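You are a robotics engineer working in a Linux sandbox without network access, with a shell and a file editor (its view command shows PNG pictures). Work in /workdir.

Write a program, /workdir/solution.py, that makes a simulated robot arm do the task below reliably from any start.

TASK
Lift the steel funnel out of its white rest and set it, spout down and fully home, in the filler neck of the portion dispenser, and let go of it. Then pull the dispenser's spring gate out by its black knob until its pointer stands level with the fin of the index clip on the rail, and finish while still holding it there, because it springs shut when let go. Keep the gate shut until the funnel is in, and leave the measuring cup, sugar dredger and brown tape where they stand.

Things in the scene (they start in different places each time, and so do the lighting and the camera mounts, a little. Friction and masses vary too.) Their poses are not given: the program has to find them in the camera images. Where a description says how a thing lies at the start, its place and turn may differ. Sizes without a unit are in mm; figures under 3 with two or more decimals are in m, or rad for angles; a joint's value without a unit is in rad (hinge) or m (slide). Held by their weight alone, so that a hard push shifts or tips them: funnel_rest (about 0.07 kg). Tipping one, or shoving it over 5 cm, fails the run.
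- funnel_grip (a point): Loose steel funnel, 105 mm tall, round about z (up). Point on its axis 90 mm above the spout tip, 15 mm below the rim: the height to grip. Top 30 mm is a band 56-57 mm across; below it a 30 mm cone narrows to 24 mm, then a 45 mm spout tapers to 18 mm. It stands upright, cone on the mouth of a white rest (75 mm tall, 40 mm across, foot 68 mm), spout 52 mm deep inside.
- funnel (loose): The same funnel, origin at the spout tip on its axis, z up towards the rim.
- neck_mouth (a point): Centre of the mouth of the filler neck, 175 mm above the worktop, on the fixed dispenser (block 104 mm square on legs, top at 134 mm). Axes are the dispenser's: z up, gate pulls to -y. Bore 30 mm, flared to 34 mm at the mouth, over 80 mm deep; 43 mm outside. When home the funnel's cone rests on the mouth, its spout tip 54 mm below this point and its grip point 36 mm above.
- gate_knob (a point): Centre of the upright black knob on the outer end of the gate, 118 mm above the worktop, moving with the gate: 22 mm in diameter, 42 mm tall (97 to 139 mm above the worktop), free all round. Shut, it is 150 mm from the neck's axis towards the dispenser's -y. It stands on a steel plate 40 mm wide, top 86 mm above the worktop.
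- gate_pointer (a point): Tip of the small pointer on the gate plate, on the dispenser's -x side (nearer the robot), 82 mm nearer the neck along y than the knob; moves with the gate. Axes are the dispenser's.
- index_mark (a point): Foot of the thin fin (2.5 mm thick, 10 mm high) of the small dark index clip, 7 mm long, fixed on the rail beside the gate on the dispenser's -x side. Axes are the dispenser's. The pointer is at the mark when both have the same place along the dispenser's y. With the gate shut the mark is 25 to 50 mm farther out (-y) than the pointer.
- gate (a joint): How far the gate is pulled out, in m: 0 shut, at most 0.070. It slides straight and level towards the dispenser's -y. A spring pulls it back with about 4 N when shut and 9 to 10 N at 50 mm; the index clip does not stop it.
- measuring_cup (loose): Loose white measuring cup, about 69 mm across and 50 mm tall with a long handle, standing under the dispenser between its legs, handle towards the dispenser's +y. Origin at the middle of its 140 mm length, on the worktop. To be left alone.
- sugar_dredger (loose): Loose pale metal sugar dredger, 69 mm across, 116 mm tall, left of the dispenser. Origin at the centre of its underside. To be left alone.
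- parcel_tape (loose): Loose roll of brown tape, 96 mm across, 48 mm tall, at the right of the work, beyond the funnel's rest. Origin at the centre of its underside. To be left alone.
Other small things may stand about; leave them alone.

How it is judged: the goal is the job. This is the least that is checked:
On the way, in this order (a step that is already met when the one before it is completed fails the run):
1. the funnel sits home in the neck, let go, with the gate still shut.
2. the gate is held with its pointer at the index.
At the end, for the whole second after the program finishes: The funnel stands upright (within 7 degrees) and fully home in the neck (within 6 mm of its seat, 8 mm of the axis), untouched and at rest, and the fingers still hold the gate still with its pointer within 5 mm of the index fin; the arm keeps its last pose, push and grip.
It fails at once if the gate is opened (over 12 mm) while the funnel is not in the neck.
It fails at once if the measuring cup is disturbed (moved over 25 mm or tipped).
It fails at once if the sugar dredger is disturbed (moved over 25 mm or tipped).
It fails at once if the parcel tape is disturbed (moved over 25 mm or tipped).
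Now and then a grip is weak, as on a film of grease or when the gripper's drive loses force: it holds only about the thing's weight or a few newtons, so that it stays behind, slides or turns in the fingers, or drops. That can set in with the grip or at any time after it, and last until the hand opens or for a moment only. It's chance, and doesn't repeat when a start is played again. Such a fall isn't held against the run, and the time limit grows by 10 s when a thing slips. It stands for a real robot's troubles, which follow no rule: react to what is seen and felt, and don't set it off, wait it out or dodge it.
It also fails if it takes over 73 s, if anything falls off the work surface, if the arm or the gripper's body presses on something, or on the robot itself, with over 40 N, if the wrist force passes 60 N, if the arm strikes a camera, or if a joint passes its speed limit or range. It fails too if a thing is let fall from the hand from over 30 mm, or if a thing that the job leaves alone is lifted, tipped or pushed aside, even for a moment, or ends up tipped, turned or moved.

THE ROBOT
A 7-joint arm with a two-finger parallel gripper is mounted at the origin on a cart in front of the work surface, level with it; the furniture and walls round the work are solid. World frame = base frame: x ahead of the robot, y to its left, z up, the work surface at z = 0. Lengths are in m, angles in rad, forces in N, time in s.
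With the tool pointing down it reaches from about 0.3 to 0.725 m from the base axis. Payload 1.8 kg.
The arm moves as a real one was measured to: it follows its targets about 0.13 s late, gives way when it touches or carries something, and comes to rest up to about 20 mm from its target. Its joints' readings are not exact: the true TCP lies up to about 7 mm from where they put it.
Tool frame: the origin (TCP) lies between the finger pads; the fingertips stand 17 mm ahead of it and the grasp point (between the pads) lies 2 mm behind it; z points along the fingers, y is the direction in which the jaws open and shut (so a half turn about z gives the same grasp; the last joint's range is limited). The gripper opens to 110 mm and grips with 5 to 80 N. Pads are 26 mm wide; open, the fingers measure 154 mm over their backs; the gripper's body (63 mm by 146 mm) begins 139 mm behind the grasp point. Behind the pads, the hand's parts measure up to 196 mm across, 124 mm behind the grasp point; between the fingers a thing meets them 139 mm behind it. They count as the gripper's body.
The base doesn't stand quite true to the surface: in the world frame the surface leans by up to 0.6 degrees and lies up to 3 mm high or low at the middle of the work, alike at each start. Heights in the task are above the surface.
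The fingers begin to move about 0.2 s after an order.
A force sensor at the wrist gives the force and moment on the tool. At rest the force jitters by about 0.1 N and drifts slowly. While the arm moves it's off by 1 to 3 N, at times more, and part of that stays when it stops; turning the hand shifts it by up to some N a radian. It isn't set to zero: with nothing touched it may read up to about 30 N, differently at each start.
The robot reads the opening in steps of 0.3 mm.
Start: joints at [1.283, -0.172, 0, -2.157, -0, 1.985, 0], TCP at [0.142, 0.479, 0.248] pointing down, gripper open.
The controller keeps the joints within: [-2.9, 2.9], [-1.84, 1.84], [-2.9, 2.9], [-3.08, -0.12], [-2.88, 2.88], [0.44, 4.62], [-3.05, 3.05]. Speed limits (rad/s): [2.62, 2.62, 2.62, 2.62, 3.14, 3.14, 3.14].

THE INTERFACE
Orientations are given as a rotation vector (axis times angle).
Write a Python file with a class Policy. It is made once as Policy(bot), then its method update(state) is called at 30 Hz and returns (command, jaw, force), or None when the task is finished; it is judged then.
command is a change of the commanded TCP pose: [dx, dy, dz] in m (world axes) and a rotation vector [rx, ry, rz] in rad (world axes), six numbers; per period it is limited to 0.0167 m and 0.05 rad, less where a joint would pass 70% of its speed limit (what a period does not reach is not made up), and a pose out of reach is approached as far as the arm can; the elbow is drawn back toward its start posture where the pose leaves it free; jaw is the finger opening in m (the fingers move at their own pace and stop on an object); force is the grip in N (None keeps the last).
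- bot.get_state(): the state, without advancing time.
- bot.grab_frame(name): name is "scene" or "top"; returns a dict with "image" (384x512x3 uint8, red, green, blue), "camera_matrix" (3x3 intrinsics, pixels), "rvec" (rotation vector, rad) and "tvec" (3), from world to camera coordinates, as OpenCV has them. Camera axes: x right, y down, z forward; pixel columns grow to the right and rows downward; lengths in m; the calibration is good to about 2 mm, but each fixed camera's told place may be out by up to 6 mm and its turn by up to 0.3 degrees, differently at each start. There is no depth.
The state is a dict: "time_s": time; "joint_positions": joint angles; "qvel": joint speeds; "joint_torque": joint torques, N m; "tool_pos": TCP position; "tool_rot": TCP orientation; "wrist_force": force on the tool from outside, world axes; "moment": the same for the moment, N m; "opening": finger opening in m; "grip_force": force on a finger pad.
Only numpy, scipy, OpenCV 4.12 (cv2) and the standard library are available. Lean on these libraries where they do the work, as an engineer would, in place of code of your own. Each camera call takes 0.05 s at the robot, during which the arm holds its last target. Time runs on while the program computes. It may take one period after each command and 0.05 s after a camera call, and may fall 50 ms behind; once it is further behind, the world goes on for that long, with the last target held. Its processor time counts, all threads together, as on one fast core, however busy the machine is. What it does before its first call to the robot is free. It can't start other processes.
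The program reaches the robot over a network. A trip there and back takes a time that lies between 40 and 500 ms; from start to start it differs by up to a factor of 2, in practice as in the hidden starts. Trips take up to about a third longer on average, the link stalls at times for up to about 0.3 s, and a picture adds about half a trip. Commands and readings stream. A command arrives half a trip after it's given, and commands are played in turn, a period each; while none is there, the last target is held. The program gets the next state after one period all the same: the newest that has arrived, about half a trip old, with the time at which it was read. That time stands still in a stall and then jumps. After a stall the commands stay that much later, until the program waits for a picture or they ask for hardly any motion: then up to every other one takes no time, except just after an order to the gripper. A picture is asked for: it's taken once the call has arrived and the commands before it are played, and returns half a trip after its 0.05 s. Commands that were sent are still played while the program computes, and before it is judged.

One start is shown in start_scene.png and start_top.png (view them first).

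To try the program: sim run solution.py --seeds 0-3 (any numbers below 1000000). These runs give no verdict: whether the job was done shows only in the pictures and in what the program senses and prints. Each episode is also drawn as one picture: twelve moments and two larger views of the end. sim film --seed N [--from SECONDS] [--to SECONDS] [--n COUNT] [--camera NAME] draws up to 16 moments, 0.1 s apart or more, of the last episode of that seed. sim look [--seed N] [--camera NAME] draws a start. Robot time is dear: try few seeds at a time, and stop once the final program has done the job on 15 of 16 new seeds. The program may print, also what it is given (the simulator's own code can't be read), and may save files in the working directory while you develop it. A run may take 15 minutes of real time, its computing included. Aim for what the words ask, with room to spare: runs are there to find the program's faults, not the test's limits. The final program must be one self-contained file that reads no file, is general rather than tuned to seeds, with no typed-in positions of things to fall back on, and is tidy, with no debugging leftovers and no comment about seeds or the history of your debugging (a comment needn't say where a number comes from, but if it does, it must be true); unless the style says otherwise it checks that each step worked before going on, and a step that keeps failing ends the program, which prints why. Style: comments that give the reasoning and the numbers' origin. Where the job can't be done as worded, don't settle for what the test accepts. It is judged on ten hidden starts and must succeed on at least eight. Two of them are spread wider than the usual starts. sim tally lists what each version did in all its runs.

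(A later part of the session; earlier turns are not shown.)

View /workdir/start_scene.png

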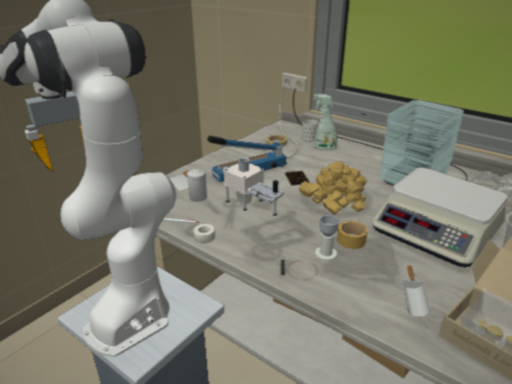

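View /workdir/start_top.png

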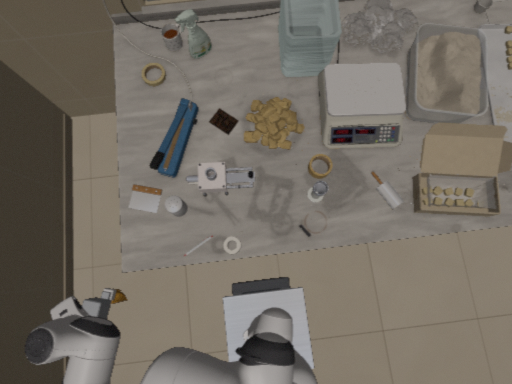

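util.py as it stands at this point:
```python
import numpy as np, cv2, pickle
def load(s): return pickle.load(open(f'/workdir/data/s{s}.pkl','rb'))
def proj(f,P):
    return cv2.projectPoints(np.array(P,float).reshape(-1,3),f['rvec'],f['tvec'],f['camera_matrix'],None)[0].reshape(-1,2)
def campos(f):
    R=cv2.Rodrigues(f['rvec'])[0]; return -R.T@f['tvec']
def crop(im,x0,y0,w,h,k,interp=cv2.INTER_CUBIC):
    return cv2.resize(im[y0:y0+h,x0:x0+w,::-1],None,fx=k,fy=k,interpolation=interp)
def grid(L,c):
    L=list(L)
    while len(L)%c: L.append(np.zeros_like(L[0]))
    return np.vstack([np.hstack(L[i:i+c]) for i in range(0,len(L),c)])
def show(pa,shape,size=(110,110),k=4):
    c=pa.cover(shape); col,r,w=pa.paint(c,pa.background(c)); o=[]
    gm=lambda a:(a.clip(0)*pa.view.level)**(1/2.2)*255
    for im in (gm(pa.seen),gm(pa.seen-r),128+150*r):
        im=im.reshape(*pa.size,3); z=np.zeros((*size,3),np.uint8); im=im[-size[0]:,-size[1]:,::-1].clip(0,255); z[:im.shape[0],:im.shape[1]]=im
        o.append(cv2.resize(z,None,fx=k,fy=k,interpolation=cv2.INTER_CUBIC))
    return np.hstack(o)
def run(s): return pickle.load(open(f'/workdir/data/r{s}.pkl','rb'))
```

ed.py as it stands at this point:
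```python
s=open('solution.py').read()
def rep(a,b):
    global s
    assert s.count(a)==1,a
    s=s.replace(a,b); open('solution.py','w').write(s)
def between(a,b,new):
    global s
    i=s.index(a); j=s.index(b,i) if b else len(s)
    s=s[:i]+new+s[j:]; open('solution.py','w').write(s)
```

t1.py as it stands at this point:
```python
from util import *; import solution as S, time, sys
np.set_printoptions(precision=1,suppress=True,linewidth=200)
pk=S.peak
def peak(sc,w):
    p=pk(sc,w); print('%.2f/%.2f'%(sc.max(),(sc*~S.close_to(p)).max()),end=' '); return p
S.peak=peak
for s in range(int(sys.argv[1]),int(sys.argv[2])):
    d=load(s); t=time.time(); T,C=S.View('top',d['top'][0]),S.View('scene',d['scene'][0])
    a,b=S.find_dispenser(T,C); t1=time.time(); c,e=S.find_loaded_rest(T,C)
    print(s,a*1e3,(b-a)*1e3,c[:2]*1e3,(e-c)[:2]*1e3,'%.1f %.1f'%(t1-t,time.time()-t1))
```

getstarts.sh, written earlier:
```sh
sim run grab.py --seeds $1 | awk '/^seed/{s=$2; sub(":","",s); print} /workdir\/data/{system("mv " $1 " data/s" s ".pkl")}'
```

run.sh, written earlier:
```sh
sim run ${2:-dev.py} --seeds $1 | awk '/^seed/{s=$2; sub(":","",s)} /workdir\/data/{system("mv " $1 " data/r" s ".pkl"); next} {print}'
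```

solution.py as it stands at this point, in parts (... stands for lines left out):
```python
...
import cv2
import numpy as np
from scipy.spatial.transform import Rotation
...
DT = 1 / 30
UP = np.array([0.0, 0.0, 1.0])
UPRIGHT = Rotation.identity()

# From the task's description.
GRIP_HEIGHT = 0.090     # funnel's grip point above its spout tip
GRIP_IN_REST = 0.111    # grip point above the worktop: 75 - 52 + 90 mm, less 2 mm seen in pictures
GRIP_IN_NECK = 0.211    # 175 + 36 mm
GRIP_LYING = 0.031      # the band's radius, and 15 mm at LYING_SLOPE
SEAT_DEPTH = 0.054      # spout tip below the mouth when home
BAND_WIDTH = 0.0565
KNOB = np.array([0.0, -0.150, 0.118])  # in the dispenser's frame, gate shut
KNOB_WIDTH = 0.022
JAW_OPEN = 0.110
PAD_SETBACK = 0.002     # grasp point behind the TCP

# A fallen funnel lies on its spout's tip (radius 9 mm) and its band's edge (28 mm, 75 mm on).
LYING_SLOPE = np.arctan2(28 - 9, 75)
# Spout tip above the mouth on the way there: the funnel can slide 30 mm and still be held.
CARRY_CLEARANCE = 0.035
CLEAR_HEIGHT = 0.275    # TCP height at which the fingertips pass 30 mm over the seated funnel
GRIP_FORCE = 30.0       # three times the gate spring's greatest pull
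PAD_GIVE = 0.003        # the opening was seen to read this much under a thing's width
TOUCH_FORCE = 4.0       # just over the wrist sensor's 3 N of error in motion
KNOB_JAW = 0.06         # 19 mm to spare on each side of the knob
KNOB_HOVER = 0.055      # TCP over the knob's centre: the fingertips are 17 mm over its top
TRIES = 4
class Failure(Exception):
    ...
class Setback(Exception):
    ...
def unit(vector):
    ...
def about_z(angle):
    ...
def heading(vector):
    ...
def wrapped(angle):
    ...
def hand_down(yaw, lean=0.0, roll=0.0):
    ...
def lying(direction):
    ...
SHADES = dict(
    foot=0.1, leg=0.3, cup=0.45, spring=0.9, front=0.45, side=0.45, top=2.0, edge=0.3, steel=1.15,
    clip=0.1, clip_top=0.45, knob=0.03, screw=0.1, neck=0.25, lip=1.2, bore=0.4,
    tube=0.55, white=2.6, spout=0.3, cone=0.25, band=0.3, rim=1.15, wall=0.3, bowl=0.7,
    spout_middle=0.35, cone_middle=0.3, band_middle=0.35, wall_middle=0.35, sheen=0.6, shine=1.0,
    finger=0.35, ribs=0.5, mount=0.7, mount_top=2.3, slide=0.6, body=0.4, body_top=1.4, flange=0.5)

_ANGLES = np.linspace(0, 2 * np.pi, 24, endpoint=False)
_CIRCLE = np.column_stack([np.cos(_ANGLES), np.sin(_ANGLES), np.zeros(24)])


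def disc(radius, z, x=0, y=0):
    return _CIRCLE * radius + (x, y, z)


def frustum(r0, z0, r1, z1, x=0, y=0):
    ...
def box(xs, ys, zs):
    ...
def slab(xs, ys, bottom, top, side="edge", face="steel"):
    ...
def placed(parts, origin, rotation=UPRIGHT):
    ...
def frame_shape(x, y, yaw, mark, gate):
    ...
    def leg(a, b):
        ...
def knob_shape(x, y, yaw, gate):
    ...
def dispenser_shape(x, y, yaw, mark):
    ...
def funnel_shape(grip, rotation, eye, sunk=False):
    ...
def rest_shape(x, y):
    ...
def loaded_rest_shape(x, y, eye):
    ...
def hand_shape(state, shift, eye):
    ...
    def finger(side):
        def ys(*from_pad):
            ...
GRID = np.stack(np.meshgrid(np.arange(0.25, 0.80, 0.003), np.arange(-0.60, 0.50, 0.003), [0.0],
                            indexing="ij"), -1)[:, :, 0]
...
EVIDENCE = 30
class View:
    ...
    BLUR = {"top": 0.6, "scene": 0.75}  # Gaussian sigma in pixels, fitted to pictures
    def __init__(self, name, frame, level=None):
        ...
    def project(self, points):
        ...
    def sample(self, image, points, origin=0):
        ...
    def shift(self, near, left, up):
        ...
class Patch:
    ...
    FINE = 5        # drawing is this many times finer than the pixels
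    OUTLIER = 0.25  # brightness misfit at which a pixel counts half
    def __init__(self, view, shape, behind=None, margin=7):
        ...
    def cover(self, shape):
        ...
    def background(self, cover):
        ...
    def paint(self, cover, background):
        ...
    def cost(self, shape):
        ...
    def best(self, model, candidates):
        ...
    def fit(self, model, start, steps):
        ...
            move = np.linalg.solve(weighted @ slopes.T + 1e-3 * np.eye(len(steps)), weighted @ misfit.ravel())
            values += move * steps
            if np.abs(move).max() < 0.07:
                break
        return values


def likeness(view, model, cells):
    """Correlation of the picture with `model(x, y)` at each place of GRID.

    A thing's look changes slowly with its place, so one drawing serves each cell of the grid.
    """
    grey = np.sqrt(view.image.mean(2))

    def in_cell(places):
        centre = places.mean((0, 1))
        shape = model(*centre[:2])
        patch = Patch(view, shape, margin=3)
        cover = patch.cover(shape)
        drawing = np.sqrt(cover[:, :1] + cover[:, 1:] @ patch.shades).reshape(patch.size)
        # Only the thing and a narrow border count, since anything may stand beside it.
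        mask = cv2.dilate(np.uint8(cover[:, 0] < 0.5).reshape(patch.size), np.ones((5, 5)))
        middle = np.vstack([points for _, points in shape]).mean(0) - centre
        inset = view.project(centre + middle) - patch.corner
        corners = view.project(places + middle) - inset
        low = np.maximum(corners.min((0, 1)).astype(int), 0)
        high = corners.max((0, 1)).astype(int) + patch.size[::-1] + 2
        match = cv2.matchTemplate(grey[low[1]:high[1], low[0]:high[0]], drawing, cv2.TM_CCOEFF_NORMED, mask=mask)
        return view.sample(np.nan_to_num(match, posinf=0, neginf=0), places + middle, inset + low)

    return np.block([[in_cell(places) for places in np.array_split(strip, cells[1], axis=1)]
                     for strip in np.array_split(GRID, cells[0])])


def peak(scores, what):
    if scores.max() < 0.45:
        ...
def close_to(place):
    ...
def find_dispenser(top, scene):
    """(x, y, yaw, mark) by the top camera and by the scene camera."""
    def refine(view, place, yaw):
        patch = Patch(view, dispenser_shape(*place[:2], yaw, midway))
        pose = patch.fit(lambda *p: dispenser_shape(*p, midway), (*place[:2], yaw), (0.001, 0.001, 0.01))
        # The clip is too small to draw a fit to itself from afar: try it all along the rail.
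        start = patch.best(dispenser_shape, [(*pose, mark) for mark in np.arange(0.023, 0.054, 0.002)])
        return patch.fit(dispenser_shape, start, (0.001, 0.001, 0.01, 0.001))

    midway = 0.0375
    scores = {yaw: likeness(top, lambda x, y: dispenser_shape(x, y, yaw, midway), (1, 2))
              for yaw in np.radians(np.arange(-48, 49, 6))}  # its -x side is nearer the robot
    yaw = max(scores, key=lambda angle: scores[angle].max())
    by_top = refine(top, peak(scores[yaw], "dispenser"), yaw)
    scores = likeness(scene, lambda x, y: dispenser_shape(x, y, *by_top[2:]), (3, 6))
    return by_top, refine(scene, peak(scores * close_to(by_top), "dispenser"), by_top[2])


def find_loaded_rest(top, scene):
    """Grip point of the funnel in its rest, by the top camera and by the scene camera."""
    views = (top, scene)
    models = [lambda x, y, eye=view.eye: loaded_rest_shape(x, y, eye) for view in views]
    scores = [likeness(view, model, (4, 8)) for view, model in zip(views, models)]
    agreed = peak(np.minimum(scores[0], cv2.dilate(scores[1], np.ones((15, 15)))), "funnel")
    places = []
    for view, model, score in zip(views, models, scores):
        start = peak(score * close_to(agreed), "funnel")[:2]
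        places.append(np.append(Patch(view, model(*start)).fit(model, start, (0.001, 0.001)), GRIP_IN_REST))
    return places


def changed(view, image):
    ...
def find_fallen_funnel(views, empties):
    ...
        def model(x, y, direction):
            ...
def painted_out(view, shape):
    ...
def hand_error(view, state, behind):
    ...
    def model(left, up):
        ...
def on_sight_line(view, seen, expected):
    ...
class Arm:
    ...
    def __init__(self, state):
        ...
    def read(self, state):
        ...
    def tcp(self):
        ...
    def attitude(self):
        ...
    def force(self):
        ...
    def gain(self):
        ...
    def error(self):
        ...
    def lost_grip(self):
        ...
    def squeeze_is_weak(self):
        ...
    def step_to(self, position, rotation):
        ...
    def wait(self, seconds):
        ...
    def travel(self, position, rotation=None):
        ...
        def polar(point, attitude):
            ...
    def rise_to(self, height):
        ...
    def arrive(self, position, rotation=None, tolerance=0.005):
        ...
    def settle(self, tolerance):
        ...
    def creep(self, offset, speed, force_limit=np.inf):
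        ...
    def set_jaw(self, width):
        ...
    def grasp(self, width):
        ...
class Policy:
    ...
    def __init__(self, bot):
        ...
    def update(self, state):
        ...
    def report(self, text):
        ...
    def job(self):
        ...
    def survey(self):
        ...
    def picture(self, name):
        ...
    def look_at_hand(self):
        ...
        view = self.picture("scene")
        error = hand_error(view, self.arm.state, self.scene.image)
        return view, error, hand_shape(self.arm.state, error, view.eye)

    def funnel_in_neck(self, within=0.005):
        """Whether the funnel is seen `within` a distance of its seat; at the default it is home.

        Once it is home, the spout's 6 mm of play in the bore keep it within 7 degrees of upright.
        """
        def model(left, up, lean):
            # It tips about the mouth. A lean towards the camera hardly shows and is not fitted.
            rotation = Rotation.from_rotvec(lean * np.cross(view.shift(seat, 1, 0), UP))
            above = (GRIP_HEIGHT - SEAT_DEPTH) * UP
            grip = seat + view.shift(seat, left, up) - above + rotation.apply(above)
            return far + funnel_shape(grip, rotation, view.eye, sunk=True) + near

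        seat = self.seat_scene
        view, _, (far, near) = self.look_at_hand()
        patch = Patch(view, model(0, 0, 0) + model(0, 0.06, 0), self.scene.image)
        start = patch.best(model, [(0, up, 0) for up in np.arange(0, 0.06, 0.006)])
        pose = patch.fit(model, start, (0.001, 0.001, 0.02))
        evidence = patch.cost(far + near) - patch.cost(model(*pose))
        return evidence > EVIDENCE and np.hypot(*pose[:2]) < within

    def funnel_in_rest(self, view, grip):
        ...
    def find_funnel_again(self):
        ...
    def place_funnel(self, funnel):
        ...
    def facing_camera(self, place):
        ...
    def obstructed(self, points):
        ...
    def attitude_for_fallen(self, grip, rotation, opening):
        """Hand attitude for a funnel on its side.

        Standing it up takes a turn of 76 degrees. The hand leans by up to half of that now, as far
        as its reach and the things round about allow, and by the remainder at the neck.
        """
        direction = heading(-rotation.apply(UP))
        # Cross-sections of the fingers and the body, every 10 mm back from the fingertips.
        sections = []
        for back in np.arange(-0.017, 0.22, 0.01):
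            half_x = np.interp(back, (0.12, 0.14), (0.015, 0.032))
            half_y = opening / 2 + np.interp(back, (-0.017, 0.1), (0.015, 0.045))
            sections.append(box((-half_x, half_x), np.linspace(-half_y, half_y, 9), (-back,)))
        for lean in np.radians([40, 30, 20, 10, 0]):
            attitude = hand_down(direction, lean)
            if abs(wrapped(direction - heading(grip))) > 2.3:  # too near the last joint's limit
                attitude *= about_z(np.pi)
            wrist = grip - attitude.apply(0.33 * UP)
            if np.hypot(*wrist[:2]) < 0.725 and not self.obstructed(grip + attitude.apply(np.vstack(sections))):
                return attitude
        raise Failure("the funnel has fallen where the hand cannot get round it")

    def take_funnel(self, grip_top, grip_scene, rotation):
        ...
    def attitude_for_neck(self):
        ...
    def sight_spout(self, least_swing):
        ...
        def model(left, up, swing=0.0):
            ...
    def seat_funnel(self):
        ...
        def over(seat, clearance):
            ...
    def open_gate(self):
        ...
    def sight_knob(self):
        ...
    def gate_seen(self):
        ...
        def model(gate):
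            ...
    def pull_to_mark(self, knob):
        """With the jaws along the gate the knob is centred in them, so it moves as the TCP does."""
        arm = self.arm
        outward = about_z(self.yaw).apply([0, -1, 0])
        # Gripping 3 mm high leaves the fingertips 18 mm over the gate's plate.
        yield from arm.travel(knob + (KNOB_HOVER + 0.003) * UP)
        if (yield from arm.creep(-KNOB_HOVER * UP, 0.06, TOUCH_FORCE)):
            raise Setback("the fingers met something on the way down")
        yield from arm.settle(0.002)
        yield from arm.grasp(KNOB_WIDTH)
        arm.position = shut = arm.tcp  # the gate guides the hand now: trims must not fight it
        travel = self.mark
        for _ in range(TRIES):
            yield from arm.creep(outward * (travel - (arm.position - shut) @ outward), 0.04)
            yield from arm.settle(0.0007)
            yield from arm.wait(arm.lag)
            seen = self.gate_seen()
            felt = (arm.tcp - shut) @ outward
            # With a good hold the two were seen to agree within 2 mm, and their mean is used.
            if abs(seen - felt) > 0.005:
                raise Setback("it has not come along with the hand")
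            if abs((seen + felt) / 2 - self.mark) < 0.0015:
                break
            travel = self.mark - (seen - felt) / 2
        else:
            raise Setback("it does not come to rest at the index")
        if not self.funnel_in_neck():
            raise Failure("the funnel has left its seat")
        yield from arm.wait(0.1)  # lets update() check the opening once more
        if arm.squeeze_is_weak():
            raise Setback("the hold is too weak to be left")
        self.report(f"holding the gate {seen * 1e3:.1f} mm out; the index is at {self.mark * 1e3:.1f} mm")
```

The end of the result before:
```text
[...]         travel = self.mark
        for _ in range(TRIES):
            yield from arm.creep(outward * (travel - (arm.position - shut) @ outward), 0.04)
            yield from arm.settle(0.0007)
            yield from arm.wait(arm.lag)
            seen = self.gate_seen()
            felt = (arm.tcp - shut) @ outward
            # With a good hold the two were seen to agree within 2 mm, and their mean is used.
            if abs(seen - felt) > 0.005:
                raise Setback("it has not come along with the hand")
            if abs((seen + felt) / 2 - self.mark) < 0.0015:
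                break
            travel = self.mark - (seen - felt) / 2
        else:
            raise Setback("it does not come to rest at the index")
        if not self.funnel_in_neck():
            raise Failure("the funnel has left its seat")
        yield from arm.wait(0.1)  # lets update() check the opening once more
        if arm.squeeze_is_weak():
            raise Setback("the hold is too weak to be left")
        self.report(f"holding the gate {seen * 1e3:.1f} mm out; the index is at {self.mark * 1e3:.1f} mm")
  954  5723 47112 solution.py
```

```bash
cd /workdir; python3 -c "
from util import *
cv2.imwrite('pics/a.png',grid([crop(load(s)[n][0]['image'],170,130,220,170,3) for s in (20,30) for n in ('top','scene')],2))"
```

View /workdir/pics/a.png

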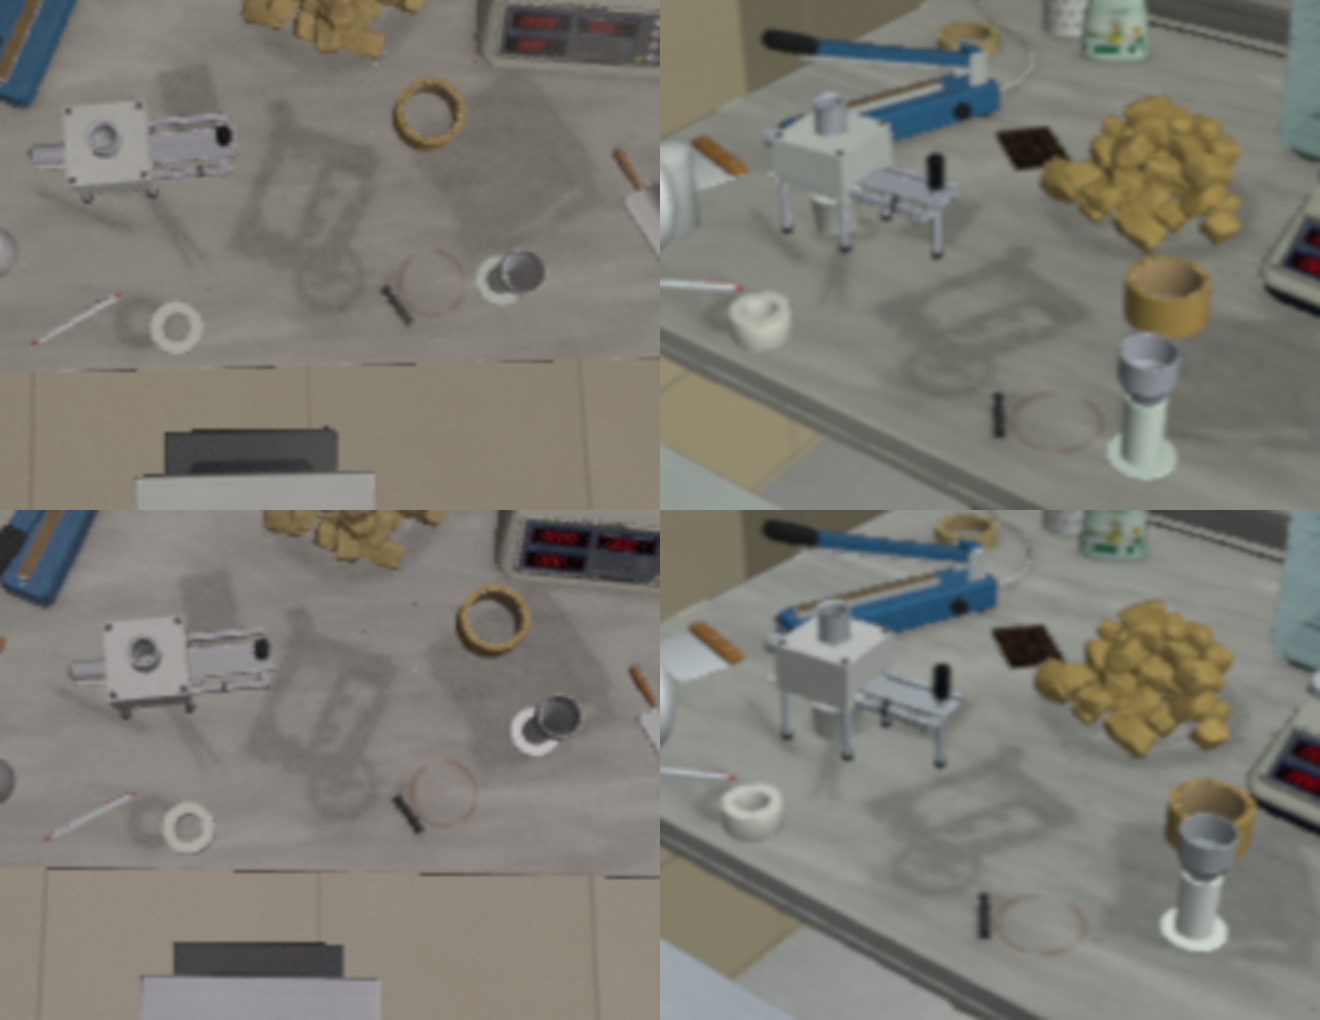

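```bash
cd /workdir; cp solution_dbg.py solution.py; python3 - <<'E'
from ed import *
rep("\n_ANGLES = np","""# Upright surfaces were seen up to about four times as bright when the light is behind the camera.
UPRIGHT_SURFACES = {"leg", "cup", "front", "side", "edge", "neck", "bore", "tube",
                    "band", "band_middle", "wall", "wall_middle"}
SIDE_LIGHTS = (1.0, 2.2, 4.0)

_ANGLES = np""")
rep("""        drawing = np.sqrt(cover[:, :1] + cover[:, 1:] @ patch.shades).reshape(patch.size)
""","")
between("        match = cv2.matchTemplate","    return np.block",'''        matches = []
        for light in side_lights:
            shades = np.float32([SHADES[name] * (light if name in UPRIGHT_SURFACES else 1) for name in patch.columns])
            drawing = np.sqrt(cover[:, 0] + cover[:, 1:] @ shades).reshape(patch.size)
            match = cv2.matchTemplate(grey[low[1]:high[1], low[0]:high[0]], drawing, cv2.TM_CCOEFF_NORMED, mask=mask)
            matches.append(np.nan_to_num(match, posinf=0, neginf=0))
        return view.sample(np.max(matches, 0), places + middle, inset + low)

''')
rep("def likeness(view, model, cells):","def likeness(view, model, cells, side_lights=SIDE_LIGHTS):")
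between("    def refine(view, place, yaw):","def find_loaded_rest",'''    def refine(view, place, yaw):
        patch = Patch(view, dispenser_shape(*place[:2], yaw, midway))
        return patch, patch.fit(lambda *p: dispenser_shape(*p, midway), (*place[:2], yaw), (0.001, 0.001, 0.01))

    midway = 0.0375  # of the 25 to 50 mm at which the mark can be
    # Its -x side is the one nearer the robot; from above, the light on its sides matters little.
    scores = {yaw: likeness(top, lambda x, y: dispenser_shape(x, y, yaw, midway), (1, 2), (1.5,))
              for yaw in np.radians(np.arange(-48, 49, 6))}
    yaw = max(scores, key=lambda angle: scores[angle].max())
    by_top = refine(top, peak(scores[yaw], "dispenser"), yaw)
    *place, yaw = by_top[1]
    scores = likeness(scene, lambda x, y: dispenser_shape(x, y, yaw, midway), (3, 6))
    fits = by_top, refine(scene, peak(scores * close_to(place), "dispenser"), yaw)
    # The clip is too small to draw a fit to itself from afar: try it all along the rail.
    mark = min(np.arange(0.021, 0.056, 0.002),
               key=lambda m: sum(patch.cost(dispenser_shape(*pose, m)) for patch, pose in fits))
    return [patch.fit(dispenser_shape, (*pose, mark), (0.001, 0.001, 0.01, 0.001)) for patch, pose in fits]


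''')
rep('''        yield from arm.grasp(KNOB_WIDTH)
''','''        unloaded = arm.force
        yield from arm.grasp(KNOB_WIDTH)
        if (unloaded - arm.force) @ outward > 1.5:
            # The spring is felt, so closing has drawn the gate out a little: back to its stop.
            yield from arm.creep(-0.025 * outward, 0.02, TOUCH_FORCE)
            yield from arm.wait(arm.lag)
''')
rep("GRIP_LYING = 0.031      # the band's radius, and 15 mm at LYING_SLOPE\n","")
rep("LYING_SLOPE = np.arctan2(28 - 9, 75)\n","LYING_SLOPE = np.arctan2(28 - 9, 75)\nGRIP_LYING = 0.028 * np.cos(LYING_SLOPE) + 0.015 * np.sin(LYING_SLOPE)\n\n")
rep("wrist = grip - attitude.apply(0.33 * UP)","wrist = grip - attitude.apply(0.33 * UP)  # must stay within the stated reach")
rep("play in the bore keep it","play in the bore keeps it")
E
cp solution.py solution_dbg.py; sed -i '/DBG/d' solution.py
bash getstarts.sh 40-59 >/dev/null; export OMP_NUM_THREADS=1; python3 t1.py 0 12 > o1 & python3 t1.py 20 40 >o2 & python3 t1.py 40 60 > o3; wait; cat o1 o2 o3; bash run.sh 20,30,28
```

```text
0.88/0.42 0.85/0.41 0.89/0.71 0.89/0.00 0.90/0.41 0 [ 515.4   88.9 -293.1   26.3] [-0.3  0.6 -1.3 -2. ] [ 446.1 -323.2] [-3.7 -1.9] 1.0 0.4
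0.85/0.46 0.82/0.48 0.88/0.66 0.88/0.00 0.94/0.54 1 [641.2  70.1 361.4  39.6] [ 8.  -4.8 -2.1 -0.3] [ 488.1 -219.3] [ 5.8 -6.8] 1.0 0.5
0.87/0.43 0.84/0.30 0.85/0.73 0.85/0.00 0.89/0.53 2 [ 506.   101.2 -238.6   31.9] [-6.2  5.4 -4.2 -1.6] [ 524.3 -221.9] [-7.9  5.3] 1.0 0.4
0.86/0.47 0.92/0.45 0.88/0.70 0.88/0.00 0.92/0.56 3 [538.8  35.1 107.9  39.5] [-2.8  5.   0.5 -2. ] [ 514.9 -217.7] [-1.8  6.6] 1.0 0.4
0.79/0.45 0.80/0.36 0.92/0.67 0.92/-0.00 0.93/0.45 4 [ 682.7  121.6 -251.5   39.2] [-2.4 -2.7  6.8 -1.3] [ 574.6 -269.2] [-0.1 -4.4] 1.0 0.4
0.90/0.43 0.93/0.46 0.90/0.71 0.92/0.31 0.90/0.53 5 [ 530.4  229.4 -104.    39. ] [-6.   0.9  4.6 -0.7] [ 475.9 -287.5] [-2.2  0.5] 0.9 0.5
0.76/0.43 0.83/0.29 0.87/0.67 0.90/0.20 0.87/0.44 6 [638.9  -3.6 -31.5  35. ] [11.5 14.3 -5.2 -0.6] [ 516.7 -306.7] [ 7.8 10.9] 1.0 0.5
0.79/0.44 0.83/0.49 0.89/0.67 0.89/-0.00 0.93/0.00 7 [ 633.6   84.7 -141.3   27.6] [ 0.1 -2.5 -7.8 -0.8] [ 381.7 -362.9] [-4.6 -1.1] 0.9 0.4
0.79/0.46 0.68/0.33 0.86/0.68 0.86/-0.00 0.93/0.50 8 [588.3 129.2 248.8  41. ] [ 5.7 -1.2  1.1 -2.4] [ 376.8 -450.9] [ 4.8 -0.8] 1.0 0.4
0.84/0.51 0.85/0.29 0.89/0.71 0.89/0.00 0.90/0.51 9 [509.7 118.9 240.9  26.3] [-4.4  6.6 -2.6 -0.2] [ 530.  -224.8] [-6.   4.9] 1.2 0.5
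0.88/0.43 0.86/0.49 0.90/0.70 0.91/0.00 0.90/0.40 10 [ 501.2   -0.5 -201.2   45.4] [ 9.4  4.9  1.4 -1.1] [ 582.8 -270.4] [8.5 1.7] 1.0 0.4
0.84/0.42 0.77/0.43 0.82/0.69 0.82/-0.00 0.87/0.42 11 [ 599.4   51.2 -283.3   27. ] [-3.7 -3.2  1.1 -1.7] [ 413.6 -309. ] [-2.3 -1.3] 1.0 0.5
0.81/0.47 0.75/0.53 0.65/0.64 0.82/0.27 0.65/0.45 20 [571.8 175.4  68.8  47.3] [ 9.2  5.2 -2.3 -1.1] [ 400.2 -352. ] [5.1 3.6] 0.9 0.4
0.85/0.43 0.87/0.46 0.91/0.70 0.93/0.00 0.91/0.41 21 [ 548.2   67.  -239.7   25.2] [ 4.7  3.3  0.1 -0.4] [ 608.8 -353.1] [ 1.8 -1.3] 1.0 0.4
0.79/0.47 0.77/0.33 0.87/0.69 0.87/-0.00 0.95/0.38 22 [585.   60.  152.9  25.3] [-11.9   0.1  -6.5  -1.4] [ 385.6 -298.9] [-10.    2.5] 0.9 0.4
0.80/0.47 0.76/0.45 0.75/0.68 0.75/0.00 0.90/0.41 23 [629.3 158.9 292.1  44.7] [ 2.9  8.1  2.8 -1. ] [ 544.  -425.9] [2.4 4.4] 1.0 0.4
0.75/0.44 0.86/0.30 0.88/0.70 0.88/-0.00 0.89/0.45 24 [579.6  40.7  52.   35.5] [ 1.7 -4.2  0.9 -0.7] [ 493.1 -277.9] [ 1.2 -4.4] 1.1 0.4
0.77/0.43 0.73/0.27 0.89/0.71 0.89/-0.00 0.94/0.51 25 [538.5 121.  -41.6  44.5] [  0.5 -11.6 -11.9  -0.2] [ 501.9 -230.5] [-1.8 -9.6] 0.9 0.4
0.85/0.46 0.80/0.43 0.89/0.70 0.89/-0.00 0.93/0.57 26 [582.   40.5 128.   28.2] [-1.7  1.1  3.5 -0.4] [ 507.5 -320.4] [0.1 0.3] 1.2 0.4
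0.85/0.43 0.83/0.32 0.90/0.72 0.90/0.00 0.92/0.38 27 [516.  112.  -72.1  30.5] [-2.9  3.2 -5.  -1.6] [ 470.1 -379.7] [-5.1  4.5] 1.0 0.4
0.79/0.42 0.87/0.43 0.91/0.72 0.91/0.00 0.91/0.47 28 [ 500.8  260.3 -274.    41.4] [-6.6 -5.7 -9.7 -3.5] [ 427.5 -404.5] [-11.8  -1.8] 0.9 0.5
0.85/0.43 0.68/0.41 0.88/0.68 0.91/0.29 0.88/0.39 29 [ 589.4  133.2 -113.5   49. ] [15.  -4.3 -6.7 -1.2] [ 583.4 -344.7] [11.1 -8.4] 1.0 0.4
0.84/0.47 0.75/0.35 0.80/0.64 0.90/0.25 0.80/0.46 30 [546.3 149.9 111.9  27.3] [ 9.2  2.3  0.6 -1. ] [ 482.8 -380.8] [7.2 1.6] 1.0 0.5
0.83/0.42 0.73/0.49 0.89/0.65 0.89/-0.00 0.94/0.32 31 [616.7 126.4  25.6  49.9] [-4.   4.6  3.4 -1.9] [ 473.3 -464.5] [-4.3  0.9] 1.0 0.5
0.84/0.43 0.85/0.41 0.91/0.65 0.91/0.00 0.94/0.49 32 [632.7 123.3 -81.2  25.8] [ -9.8 -18.   -0.6  -1.7] [ 601.2 -229.4] [ -8.7 -15.3] 1.0 0.4
0.90/0.46 0.82/0.38 0.85/0.72 0.85/-0.00 0.90/0.52 33 [ 589.3  177.  -126.6   40.8] [ 1.3 -8.1 -2.8 -2.1] [ 375.6 -393. ] [-0.  -5.5] 1.0 0.4
0.87/0.52 0.87/0.35 0.93/0.72 0.93/-0.00 0.94/0.42 34 [471.7 168.3 154.6  31.3] [ 3.2 10.3  3.6 -3.2] [ 540.9 -372.1] [5.  9.8] 1.0 0.4
0.85/0.44 0.88/0.54 0.91/0.70 0.91/-0.00 0.95/0.42 35 [522.2  22.8 358.8  51.8] [ -1.2 -10.9   3.6  -2.2] [ 460.9 -279.6] [-1.2 -9.6] 1.1 0.5
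0.87/0.46 0.91/0.37 0.90/0.73 0.93/-0.00 0.90/0.51 36 [530.5 206.6 -20.1  35.7] [ 0.5  7.  -4.7  0.6] [ 431.1 -362.1] [-3.1  5.7] 1.1 0.5
0.92/0.49 0.86/0.38 0.90/0.71 0.90/0.00 0.96/0.45 37 [526.6 156.5 194.8  38.6] [ -5.3 -10.6  -8.8  -1.2] [ 428.3 -478.5] [-5.  -4.6] 1.1 0.4
0.88/0.48 0.90/0.41 0.89/0.71 0.89/-0.00 0.94/0.39 38 [556.9 194.3 140.8  49.6] [-10.7 -12.1  -1.   -2.3] [ 427.9 -349.6] [ -9.3 -10.2] 1.1 0.5
0.88/0.43 0.86/0.44 0.85/0.71 0.85/-0.00 0.90/0.38 39 [560.1 234.1 -87.6  30.5] [ 3.6 -0.9 -3.2 -2.2] [ 387.1 -283.8] [2.1 0.7] 1.0 0.4
0.86/0.42 0.87/0.40 0.91/0.72 0.94/-0.00 0.91/0.51 40 [ 501.4   70.7 -262.7   26.2] [20.7 21.1  2.7 -0.6] [ 447.2 -419.8] [16.6 12.1] 1.2 0.4
0.82/0.47 0.69/0.39 0.88/0.68 0.88/0.00 0.95/0.47 41 [596.8 118.1 275.2  41.3] [ 9.4 -2.3 -4.8 -0. ] [ 528.4 -212.3] [ 7.3 -3.8] 0.9 0.4
0.85/0.49 0.84/0.47 0.90/0.66 0.91/-0.00 0.90/0.45 42 [566.3  43.9 183.1  26. ] [-2.  -1.8  1.5 -1.5] [ 498.3 -367.9] [-1.2  0.3] 1.2 0.4
0.88/0.45 0.84/0.37 0.87/0.65 0.87/0.00 0.95/0.56 43 [552.  146.2  17.3  46.9] [11.1  5.1 -8.4 -0.6] [ 423.9 -485.4] [ 2.4 -0.7] 1.0 0.4
0.82/0.48 0.90/0.47 0.92/0.69 0.94/0.00 0.92/0.40 44 [519.8  -0.1 377.5  28.5] [11.7  3.8  0.1  0.1] [ 611.2 -286.2] [11.5 -0.4] 1.0 0.4
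0.82/0.45 0.81/0.36 0.87/0.66 0.88/-0.00 0.87/0.42 45 [668.1  88.3 269.9  30.7] [-12.4  14.8  -0.9  -0.8] [ 571.2 -278.7] [-12.5  14.6] 1.0 0.4
0.75/0.41 0.78/0.46 0.88/0.72 0.88/-0.00 0.93/0.46 46 [634.7 -42.6 135.   48.7] [-13.3  -7.2 -13.2  -2.3] [ 553.7 -257.8] [-12.9  -4.8] 1.0 0.4
0.77/0.43 0.84/0.41 0.90/0.67 0.90/0.00 0.93/0.00 47 [ 684.3   40.4 -230.6   42.2] [ 2.5  0.7  4.7 -2. ] [ 478.8 -187. ] [-0.1 -3. ] 1.0 0.5
0.85/0.51 0.91/0.48 0.92/0.71 0.92/0.00 0.93/0.37 48 [486.7  35.4 182.9  27.5] [-10.4  -3.7  -0.7  -0.3] [ 477.  -394.9] [-8.7 -0.6] 1.0 0.4
0.92/0.48 0.90/0.44 0.86/0.71 0.86/0.00 0.94/0.00 49 [539.9 224.5 129.1  49.1] [-3.6  4.4  4.2 -0.8] [ 363.5 -375.5] [-2.8  1.1] 0.9 0.4
0.88/0.51 0.87/0.39 0.85/0.69 0.85/0.00 0.87/0.46 50 [507.6 144.  380.4  34.4] [ 0.7  3.2 -2.7 -0.7] [ 473.3 -320.8] [2.9 5.4] 1.0 0.4
0.89/0.43 0.81/0.41 0.90/0.71 0.90/-0.00 0.94/0.41 51 [ 472.4  159.6 -148.2   44.1] [-12.9 -10.4  -4.9  -1.3] [ 451.6 -259.7] [-12.2  -8.7] 1.0 0.4
0.84/0.45 0.79/0.39 0.87/0.72 0.87/0.00 0.92/0.58 52 [ 600.6  139.4 -295.3   26.1] [ 4.3 11.5 -2.7 -2.2] [ 393.9 -384.3] [-0.4  8.5] 1.1 0.4
0.87/0.49 0.89/0.38 0.84/0.73 0.84/0.00 0.95/0.52 53 [493.2 182.7 357.2  34.3] [ 5.2 14.1 -9.2 -0.8] [ 495.3 -198.7] [ 1.8 12.1] 1.0 0.4
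0.86/0.45 0.83/0.50 0.93/0.68 0.93/-0.00 0.94/0.39 54 [640.5  55.  106.1  39.4] [-5.8 -7.6 -8.3 -2.5] [ 474.9 -443. ] [-7.7 -3.9] 1.0 0.4
0.82/0.43 0.82/0.35 0.93/0.67 0.93/-0.00 0.94/0.53 55 [ 591.3   59.2 -145.3   32.5] [-2.9 -1.   5.3 -3.3] [ 439.7 -396.4] [ 2.5 -0.2] 1.3 0.5
0.90/0.45 0.76/0.51 0.89/0.70 0.90/0.00 0.89/0.51 56 [588.4 123.5 204.4  44.8] [ 6.5 10.  -6.1 -0.3] [ 550.  -264.9] [2.9 7.6] 1.0 0.4
0.89/0.42 0.78/0.31 0.91/0.67 0.91/-0.00 0.91/0.53 57 [599.6 146.1 -66.9  45.5] [ -9.  -12.9  -3.9  -1.7] [ 657.3 -273.7] [ -8.  -10.3] 1.0 0.4
0.82/0.43 0.82/0.44 0.87/0.71 0.88/-0.00 0.87/0.43 58 [ 525.5  195.  -150.2   45.2] [ 0.8  3.7 -5.4  1.1] [ 492.2 -352. ] [-3.4  0.1] 1.0 0.5
0.85/0.44 0.71/0.22 0.87/0.68 0.87/-0.00 0.93/0.48 59 [583.8 132.1 -38.9  45.8] [-10.1  -1.5  -5.7  -1.5] [ 350.1 -324.5] [-9.  1.] 1.0 0.5
seed 20: ran (66.2 s, 4.22 s of it while the program computed)
  peaks (forces smoothed over 0.04 s; joint_speed as a share of its limit): {'wrist_N': 3.47, 'joint_speed': 0.28}
  printed:
      7.3 s  DBG hand [ 1.4546 -3.185   0.2825] grip-top [2.149  6.013  0.9717]
      9.6 s  DBG held [-0.5149 -0.     -0.5816] 0.053136
     14.6 s  DBG spout [-2.1419 -1.7033] swing -0.056
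     14.6 s  DBG aim-exp [-2.1521  3.6289  0.2923]
     18.7 s  DBG in [-0.0946 -2.3397  0.6247]
     18.9 s  DBG neck [  4.3141   0.3188 243.0988] ev 169
     20.7 s  DBG neck [  8.0071   1.8702 326.1587] ev 164
     21.1 s  DBG rest 0.8266666666666667
     21.3 s  DBG neck [  8.0924   1.9808 327.1428] ev 165
     22.6 s  DBG hand [ 4.853  -5.5179  3.1825] grip-top [-2.0681  4.9488  0.6288]
     25.6 s  DBG held [-0.3202 -0.     -3.52  ] 0.053136
     28.7 s  DBG spout [-2.7027 -9.1676] swing 0.558
     28.7 s  DBG aim-exp [1.1464 1.2179 0.6047]
     28.7 s  the funnel has shifted in the fingers; aiming afresh
     33.4 s  DBG spout [-9.3247  1.8488] swing -0.544
     33.4 s  DBG aim-exp [3.0693 1.0782 1.0956]
     33.4 s  the funnel has shifted in the fingers; aiming afresh
     38.8 s  DBG spout [-5.7548 -6.3677] swing 0.537
     38.8 s  DBG aim-exp [-0.1725  0.1213 -0.0176]
     38.8 s  the funnel has shifted in the fingers; aiming afresh
     44.1 s  DBG spout [-7.0733  5.1096] swing -0.563
     44.1 s  DBG aim-exp [2.3571 2.2085 1.1745]
     44.1 s  the funnel has shifted in the fingers; aiming afresh
     49.2 s  DBG spout [-4.153  -6.4141] swing 0.553
     49.2 s  DBG aim-exp [-0.024   0.0777  0.0122]
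     49.2 s  the funnel has shifted in the fingers; aiming afresh
     54.3 s  DBG spout [-5.1992  5.9032] swing -0.549
     54.3 s  DBG aim-exp [2.4187 2.2016 1.1896]
     54.3 s  the funnel has shifted in the fingers; aiming afresh
     59.3 s  DBG spout [-3.6711 -6.4354] swing 0.572
     59.3 s  DBG aim-exp [-0.1099  0.2775  0.0369]
     59.3 s  the funnel has shifted in the fingers; aiming afresh
     64.6 s  DBG spout [-4.7515  5.9115] swing -0.556
     64.6 s  DBG aim-exp [2.8945 2.2016 1.3198]
     64.6 s  the funnel has shifted in the fingers; aiming afresh
     64.6 s  giving up: the spout will not go into the neck
seed 30: ran (55.46 s, 3.25 s of it while the program computed)
  peaks (forces smoothed over 0.04 s; joint_speed as a share of its limit): {'wrist_N': 7.35, 'joint_speed': 0.25}
  printed:
      7.3 s  DBG hand [ 0.0078 -0.0204 -3.1947] grip-top [8.7729 2.2503 1.9929]
     11.2 s  DBG held [-0.0704  0.     -1.9144] 0.054432
     15.9 s  DBG spout [ 2.0168 -0.2062] swing 0.022
     15.9 s  DBG aim-exp [-2.1421  3.3833  0.2069]
     20.5 s  DBG in [ 0.3188  1.3071 -0.3873]
     20.9 s  DBG neck [  6.6698   1.9408 347.0973] ev 232
     23.0 s  DBG neck [  5.4115   0.2412 195.7348] ev 231
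     23.4 s  DBG rest 0.8266666666666667
     23.6 s  DBG neck [  8.3731   2.0993 345.397 ] ev 234
     25.8 s  DBG hand [ 3.9613 -4.5397 -2.3315] grip-top [4.7268 6.4163 2.6215]
     29.1 s  DBG held [ 0.2773 -0.     -1.4966] 0.054432
     32.5 s  DBG spout [0.3369 0.6911] swing -0.018
     32.5 s  DBG aim-exp [0.7434 0.2997 0.2551]
     37.2 s  DBG in [-0.229  -0.5937 -0.5842]
     37.6 s  DBG neck [  7.7483   1.8339 365.3244] ev 231
     39.8 s  DBG neck [ 3.0347  0.0949 88.4845] ev 227
     39.8 s  the funnel is home and let go
     42.8 s  DBG knob-exp [ 1.4598 -0.6831  0.2188]
     50.3 s  DBG seen 24.6 felt 25.3 hand 23.4 mark 26.9 27.3
     53.4 s  DBG seen 26.7 felt 26.8 hand 25.0 mark 26.9 27.3
     53.8 s  DBG neck [ 2.7163  0.1012 77.2824] ev 232
     54.0 s  holding the gate 26.7 mm out; the index is at 26.9 mm
seed 28: ran (34.18 s, 2.64 s of it while the program computed)
  peaks (forces smoothed over 0.04 s; joint_speed as a share of its limit): {'wrist_N': 8.94, 'joint_speed': 0.33}
  printed:
      7.1 s  DBG hand [-2.671   7.2515 -9.8134] grip-top [ 2.5887 -4.7286  0.1653]
      9.4 s  DBG held [-2.4673 -0.     -3.2971] 0.053784000000000005
     14.7 s  DBG spout [1.956  3.0446] swing 0.024
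     14.7 s  DBG aim-exp [0.5971 3.3756 0.9751]
     19.6 s  DBG in [-1.4756 -1.2385 -0.4109]
     19.9 s  DBG neck [ 0.5198  0.2571 52.8949] ev 197
     21.8 s  DBG neck [ 0.4933 -0.0886 33.4005] ev 206
     21.8 s  the funnel is home and let go
     24.6 s  DBG knob-exp [ 1.2003 -1.5266 -0.037 ]
     32.1 s  DBG seen 39.4 felt 40.1 hand 39.0 mark 40.3 41.4
     32.5 s  DBG neck [-0.1014 -0.0355  7.0512] ev 207
     32.8 s  holding the gate 39.4 mm out; the index is at 40.3 mm
seed 20 drawn, picture: /workdir/pics/film_87_20.png
seed 28 drawn, picture: /workdir/pics/film_87_28.png
seed 30 drawn, picture: /workdir/pics/film_87_30.png
3 run
```

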